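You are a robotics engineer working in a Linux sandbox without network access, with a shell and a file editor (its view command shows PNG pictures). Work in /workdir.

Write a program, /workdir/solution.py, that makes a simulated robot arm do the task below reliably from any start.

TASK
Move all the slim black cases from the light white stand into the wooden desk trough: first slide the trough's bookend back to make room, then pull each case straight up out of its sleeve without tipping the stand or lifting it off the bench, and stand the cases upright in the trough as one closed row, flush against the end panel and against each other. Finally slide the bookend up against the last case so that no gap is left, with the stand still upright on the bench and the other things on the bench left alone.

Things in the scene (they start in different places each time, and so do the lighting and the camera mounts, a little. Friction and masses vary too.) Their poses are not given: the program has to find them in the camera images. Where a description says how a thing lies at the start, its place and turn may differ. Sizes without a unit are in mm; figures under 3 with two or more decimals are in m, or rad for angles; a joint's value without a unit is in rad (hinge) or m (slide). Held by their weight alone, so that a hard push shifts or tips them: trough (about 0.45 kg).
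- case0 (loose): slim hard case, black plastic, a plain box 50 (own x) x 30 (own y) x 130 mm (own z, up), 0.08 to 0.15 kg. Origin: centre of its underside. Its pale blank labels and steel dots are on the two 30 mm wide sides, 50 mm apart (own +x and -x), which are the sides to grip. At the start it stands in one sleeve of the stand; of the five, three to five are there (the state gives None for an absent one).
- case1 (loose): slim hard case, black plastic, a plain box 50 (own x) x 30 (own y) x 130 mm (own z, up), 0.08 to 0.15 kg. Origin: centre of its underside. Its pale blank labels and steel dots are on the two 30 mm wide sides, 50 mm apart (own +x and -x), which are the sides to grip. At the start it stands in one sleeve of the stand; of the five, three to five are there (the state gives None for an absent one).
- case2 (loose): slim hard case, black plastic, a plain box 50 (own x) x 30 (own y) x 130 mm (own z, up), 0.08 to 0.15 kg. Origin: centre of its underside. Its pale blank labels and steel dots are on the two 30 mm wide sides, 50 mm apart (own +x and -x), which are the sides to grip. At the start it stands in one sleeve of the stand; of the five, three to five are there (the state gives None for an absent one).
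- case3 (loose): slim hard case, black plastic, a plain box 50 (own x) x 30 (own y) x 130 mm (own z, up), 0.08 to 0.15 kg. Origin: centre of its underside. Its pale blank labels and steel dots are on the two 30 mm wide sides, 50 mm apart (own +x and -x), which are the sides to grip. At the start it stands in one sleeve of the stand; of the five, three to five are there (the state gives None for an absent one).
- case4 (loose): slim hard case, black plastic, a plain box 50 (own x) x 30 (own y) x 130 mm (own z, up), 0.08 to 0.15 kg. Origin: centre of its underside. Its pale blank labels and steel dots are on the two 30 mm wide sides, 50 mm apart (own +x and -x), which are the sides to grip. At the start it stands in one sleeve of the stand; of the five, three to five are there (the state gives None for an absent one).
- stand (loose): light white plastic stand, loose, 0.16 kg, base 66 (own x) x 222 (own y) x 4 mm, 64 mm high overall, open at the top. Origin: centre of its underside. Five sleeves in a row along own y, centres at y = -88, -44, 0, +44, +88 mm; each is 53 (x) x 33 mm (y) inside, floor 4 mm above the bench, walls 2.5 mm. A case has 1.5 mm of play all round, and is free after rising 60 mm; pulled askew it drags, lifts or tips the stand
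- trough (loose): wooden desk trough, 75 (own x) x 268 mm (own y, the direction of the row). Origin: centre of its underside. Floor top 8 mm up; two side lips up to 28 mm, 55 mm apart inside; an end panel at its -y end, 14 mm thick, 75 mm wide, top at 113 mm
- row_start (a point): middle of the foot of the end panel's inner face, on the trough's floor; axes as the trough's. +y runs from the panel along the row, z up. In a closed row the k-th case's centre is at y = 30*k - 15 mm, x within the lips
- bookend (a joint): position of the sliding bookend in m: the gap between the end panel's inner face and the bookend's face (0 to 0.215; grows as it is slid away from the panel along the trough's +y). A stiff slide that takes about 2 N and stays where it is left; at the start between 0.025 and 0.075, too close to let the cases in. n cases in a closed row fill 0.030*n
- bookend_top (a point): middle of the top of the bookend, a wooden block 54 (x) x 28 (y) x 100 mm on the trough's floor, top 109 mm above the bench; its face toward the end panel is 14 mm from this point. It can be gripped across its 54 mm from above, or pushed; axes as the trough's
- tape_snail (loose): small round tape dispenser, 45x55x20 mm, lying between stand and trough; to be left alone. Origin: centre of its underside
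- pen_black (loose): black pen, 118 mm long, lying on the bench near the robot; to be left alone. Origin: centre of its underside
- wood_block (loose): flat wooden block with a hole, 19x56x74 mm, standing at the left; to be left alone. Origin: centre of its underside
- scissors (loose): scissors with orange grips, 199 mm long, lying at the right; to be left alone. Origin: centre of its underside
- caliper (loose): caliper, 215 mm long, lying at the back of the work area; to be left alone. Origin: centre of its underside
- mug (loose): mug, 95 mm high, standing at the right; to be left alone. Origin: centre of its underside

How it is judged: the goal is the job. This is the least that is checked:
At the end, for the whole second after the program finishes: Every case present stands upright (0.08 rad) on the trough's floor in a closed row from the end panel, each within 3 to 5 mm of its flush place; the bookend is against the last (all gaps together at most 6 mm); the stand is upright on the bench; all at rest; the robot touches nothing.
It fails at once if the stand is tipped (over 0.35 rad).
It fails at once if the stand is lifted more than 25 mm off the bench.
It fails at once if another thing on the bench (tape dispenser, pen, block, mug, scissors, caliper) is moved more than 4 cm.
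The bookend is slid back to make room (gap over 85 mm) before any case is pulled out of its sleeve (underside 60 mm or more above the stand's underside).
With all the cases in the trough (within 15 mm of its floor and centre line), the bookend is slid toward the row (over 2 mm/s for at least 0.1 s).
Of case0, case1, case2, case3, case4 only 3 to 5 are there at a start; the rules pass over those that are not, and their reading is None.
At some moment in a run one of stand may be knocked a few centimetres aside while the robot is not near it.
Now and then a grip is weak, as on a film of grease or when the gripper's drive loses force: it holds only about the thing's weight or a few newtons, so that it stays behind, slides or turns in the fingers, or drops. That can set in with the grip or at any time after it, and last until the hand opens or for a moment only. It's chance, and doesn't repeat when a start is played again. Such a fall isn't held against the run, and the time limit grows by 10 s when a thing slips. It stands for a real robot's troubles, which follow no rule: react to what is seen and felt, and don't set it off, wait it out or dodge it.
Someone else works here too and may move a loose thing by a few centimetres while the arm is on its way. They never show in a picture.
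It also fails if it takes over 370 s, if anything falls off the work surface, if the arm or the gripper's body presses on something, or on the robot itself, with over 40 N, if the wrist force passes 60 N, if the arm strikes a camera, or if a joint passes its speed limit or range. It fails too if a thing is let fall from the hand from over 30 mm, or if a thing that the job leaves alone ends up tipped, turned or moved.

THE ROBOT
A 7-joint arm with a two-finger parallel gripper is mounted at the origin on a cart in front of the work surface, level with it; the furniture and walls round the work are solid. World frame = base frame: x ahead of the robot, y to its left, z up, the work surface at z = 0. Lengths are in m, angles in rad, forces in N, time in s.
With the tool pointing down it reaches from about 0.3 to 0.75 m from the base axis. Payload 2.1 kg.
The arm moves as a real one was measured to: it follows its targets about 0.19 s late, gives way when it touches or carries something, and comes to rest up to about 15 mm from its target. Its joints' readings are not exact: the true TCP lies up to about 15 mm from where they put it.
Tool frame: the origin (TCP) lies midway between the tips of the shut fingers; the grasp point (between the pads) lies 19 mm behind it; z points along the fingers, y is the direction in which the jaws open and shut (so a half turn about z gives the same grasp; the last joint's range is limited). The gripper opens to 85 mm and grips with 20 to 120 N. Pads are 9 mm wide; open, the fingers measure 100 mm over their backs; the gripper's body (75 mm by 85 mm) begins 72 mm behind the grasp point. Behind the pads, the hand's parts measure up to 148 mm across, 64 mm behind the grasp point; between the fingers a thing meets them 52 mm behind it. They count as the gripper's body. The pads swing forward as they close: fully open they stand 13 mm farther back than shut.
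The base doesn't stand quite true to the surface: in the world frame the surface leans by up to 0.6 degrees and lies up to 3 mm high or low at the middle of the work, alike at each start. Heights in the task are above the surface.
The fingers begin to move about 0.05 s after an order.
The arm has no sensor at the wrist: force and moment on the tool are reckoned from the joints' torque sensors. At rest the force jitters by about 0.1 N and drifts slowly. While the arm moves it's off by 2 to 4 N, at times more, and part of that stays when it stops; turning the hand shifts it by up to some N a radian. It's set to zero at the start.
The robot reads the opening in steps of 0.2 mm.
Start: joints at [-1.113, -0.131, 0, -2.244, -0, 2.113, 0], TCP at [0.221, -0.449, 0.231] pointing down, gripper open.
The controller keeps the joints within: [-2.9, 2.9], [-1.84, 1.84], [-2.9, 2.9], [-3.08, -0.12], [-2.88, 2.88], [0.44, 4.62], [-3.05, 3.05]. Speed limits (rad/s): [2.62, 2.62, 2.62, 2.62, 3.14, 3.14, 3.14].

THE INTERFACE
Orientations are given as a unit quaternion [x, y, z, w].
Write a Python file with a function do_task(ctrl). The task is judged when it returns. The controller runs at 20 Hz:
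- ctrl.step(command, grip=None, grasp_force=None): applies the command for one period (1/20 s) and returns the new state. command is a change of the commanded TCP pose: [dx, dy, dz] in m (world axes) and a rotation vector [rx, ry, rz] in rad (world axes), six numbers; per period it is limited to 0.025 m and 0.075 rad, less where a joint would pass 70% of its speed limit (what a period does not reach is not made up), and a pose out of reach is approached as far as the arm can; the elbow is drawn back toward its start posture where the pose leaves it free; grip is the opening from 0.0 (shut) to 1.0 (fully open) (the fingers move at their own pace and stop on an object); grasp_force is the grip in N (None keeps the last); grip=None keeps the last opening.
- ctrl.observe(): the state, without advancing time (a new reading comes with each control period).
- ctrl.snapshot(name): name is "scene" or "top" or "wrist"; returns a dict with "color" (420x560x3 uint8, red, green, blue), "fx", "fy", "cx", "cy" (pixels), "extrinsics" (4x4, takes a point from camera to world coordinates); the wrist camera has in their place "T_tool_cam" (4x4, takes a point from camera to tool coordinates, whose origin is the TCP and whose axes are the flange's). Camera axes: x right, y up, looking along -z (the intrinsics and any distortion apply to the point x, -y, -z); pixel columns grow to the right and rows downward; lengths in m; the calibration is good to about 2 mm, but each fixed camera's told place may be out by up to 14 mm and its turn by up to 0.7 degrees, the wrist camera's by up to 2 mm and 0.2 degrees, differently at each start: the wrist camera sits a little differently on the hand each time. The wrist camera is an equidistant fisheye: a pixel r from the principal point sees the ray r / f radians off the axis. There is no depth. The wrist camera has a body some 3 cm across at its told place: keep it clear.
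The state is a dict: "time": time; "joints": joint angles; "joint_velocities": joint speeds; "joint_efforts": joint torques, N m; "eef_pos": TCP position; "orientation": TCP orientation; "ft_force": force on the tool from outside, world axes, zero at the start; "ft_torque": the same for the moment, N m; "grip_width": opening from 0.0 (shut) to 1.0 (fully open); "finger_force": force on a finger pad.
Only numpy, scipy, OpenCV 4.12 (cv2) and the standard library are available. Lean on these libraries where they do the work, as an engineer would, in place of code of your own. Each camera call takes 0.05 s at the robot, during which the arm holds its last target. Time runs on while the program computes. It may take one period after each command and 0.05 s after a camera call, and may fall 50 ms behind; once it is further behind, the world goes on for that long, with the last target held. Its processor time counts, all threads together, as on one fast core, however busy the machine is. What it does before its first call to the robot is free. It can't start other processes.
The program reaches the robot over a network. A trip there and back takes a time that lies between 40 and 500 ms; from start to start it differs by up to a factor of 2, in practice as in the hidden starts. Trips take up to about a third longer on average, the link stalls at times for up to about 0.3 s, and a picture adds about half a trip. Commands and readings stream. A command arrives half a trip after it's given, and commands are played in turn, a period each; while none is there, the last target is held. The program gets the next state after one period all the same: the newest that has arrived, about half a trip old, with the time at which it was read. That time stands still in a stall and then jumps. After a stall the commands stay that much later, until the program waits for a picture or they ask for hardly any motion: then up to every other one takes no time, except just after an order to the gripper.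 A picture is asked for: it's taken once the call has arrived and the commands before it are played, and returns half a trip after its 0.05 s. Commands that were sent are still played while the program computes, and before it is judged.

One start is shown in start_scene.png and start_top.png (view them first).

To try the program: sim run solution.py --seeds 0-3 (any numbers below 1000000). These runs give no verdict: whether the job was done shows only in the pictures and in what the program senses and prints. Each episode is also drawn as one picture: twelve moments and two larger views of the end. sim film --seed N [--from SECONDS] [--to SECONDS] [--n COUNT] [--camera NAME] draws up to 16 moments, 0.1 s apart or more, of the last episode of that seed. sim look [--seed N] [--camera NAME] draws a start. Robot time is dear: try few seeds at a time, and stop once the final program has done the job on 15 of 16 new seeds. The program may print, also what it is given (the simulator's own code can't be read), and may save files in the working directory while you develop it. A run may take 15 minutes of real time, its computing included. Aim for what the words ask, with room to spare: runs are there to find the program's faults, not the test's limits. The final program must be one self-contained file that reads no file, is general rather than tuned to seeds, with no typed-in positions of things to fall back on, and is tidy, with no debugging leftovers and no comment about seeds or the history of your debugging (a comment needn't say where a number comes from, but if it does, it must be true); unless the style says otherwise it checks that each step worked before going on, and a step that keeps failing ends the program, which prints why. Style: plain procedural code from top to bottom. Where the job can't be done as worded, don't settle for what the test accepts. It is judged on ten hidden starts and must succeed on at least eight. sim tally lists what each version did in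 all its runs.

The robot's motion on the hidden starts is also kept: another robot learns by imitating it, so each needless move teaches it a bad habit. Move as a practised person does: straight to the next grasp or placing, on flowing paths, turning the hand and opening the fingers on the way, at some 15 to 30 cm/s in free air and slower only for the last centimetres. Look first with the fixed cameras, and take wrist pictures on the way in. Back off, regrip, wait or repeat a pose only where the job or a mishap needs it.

View /workdir/start_scene.png

View /workdir/start_top.png

```bash
cd /workdir; ls -la; sim --help; sim run --help; sim look --help; sim film --help; nproc; python3 -c "import matplotlib" ; python3 -V
```

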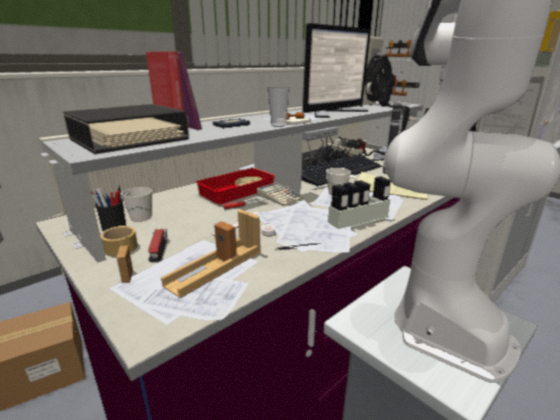

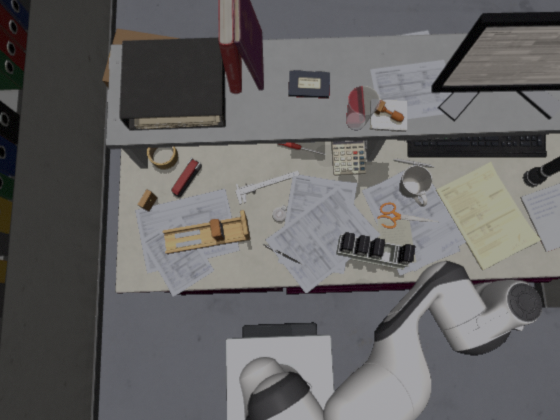

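```text
total 648
drwxr-xr-x  3 agent agent   4096 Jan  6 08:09 .
drwxr-xr-x 23 root  root    4096 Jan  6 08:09 ..
drwxr-xr-x  2 agent agent   4096 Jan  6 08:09 pics
-rw-r--r--  1 agent agent 370594 Jan  1  1970 start_scene.png
-rw-r--r--  1 agent agent 274732 Jan  1  1970 start_top.png
usage: sim [-h] {run,look,film,tally} ...

positional arguments:
  {run,look,film,tally}

options:
  -h, --help            show this help message and exit
usage: sim run [-h] [--seeds SEEDS] [--film] program

positional arguments:
  program

options:
  -h, --help     show this help message and exit
  --seeds SEEDS
  --film
usage: sim look [-h] [--seed SEED] [--camera CAMERA]

options:
  -h, --help       show this help message and exit
  --seed SEED
  --camera CAMERA
usage: sim film [-h] [--seed SEED] [--from START] [--to STOP] [--n N]
                [--camera CAMERA]

options:
  -h, --help       show this help message and exit
  --seed SEED
  --from START
  --to STOP
  --n N
  --camera CAMERA
4
Python 3.13.15
Traceback (most recent call last):
  File "<string>", line 1, in <module>
    import matplotlib
ModuleNotFoundError: No module named 'matplotlib'
```

```bash
cd /workdir; ls pics; for s in 1 2 3; do sim look --seed $s --camera top; done; sim look --seed 1 --camera wrist;  sim look --seed 1; ls pics; sim tally
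```

```bash
cd /workdir; mkdir -p data; cat > probe0.py <<'E'
import numpy as np, pickle, time, os
def do_task(ctrl):
    d={}
    s=ctrl.observe(); print(s)
    for n in ("top","scene","wrist"):
        d[n]=ctrl.snapshot(n)
        print(n,{k:v for k,v in d[n].items() if k!='color'}, ctrl.observe()['time'])
    d['s']=ctrl.observe()
    k=len(os.listdir('/workdir/data'))
    pickle.dump(d,open('/workdir/data/start_%d.pkl'%k,'wb'))
E
time sim run probe0.py --seeds 0; ls data pics
```

```text
picture: /workdir/pics/look_1.png
picture: /workdir/pics/look_2.png
picture: /workdir/pics/look_3.png
picture: /workdir/pics/look_4.png
picture: /workdir/pics/look_5.png
look_1.png
look_2.png
look_3.png
look_4.png
look_5.png
no runs yet
```

```text
seed 0: ran (2.17 s)
  peaks (forces smoothed over 0.04 s; joint_speed as a share of its limit): {'wrist_N': 0.11, 'joint_speed': 0.0}
  printed:
    {'time': 0.0, 'joints': array([-1.11298522e+00, -1.32067829e-01,  2.95801571e-05, -2.24306663e+00,
           -2.89998907e-07,  2.11284815e+00,  1.73890627e-05]), 'joint_velocities': array([-0.00201474, -0.00117287, -0.00178112, -0.00014455,  0.00107687,
            0.00293571,  0.00018174]), 'joint_efforts': array([ 1.29291678e-01, -2.63187630e+01,  6.43024734e-02,  2.28951653e+01,
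            6.83540251e-01,  2.29327374e+00,  1.76797959e-02]), 'eef_pos': array([ 0.22121412, -0.44892797,  0.23210686]), 'orientation': array([ 8.49115801e-01, -5.28205927e-01,  7.84069837e-04,  4.90164271e-04]), 'ft_force': array([0., 0., 0.]), 'ft_torque': array([-0.00326239, -0.00211023, -0.00490715]), 'finger_force': 0.0, 'grip_width': 1.0001170960187353}
    top {'fx': 453.704601489042, 'fy': 453.704601489042, 'cx': 281.6819725730763, 'cy': 215.27755846075175, 'extrinsics': array([[-0.01002533,  0.980301  , -0.19725476,  0.25110408],
           [-0.99994338, -0.00912419,  0.00547668, -0.00553368],
           [ 0.003569  ,  0.19729849,  0.98033697,  1.41204407],
           [ 0.        ,  0.        ,  0.        ,  1.        ]])} 0.1917
    scene {'fx': 349.5826214956747, 'fy': 349.5826214956747, 'cx': 279.9781840991459, 'cy': 211.64684420993083, 'extrinsics': array([[-0.69474844,  0.27484599, -0.66466855, -0.21886518],
           [-0.71895426, -0.29199529,  0.63074839,  0.61028104],
           [-0.02072142,  0.91607774,  0.40046497,  0.50425389],
           [ 0.        ,  0.        ,  0.        ,  1.        ]])} 0.5083
    wrist {'fx': 332.77082873629644, 'fy': 332.77082873629644, 'cx': 283.04280524656946, 'cy': 212.39968892077795, 'T_tool_cam': array([[-7.59702049e-04, -9.62906396e-01, -2.69834569e-01,
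            -7.73049493e-02],
           [-9.99999710e-01,  7.45496958e-04,  1.55124820e-04,
             1.83536944e-02],
           [ 5.17901688e-05,  2.69834609e-01, -9.62906684e-01,
            -1.70939200e-01],
           [ 0.00000000e+00,  0.00000000e+00,  0.00000000e+00,
             1.00000000e+00]])} 0.7667
1 run
data:
start_0.pkl

pics:
look_1.png
look_2.png
look_3.png
look_4.png
look_5.png

real	0m5.298s
user	0m0.029s
sys	0m0.000s
```

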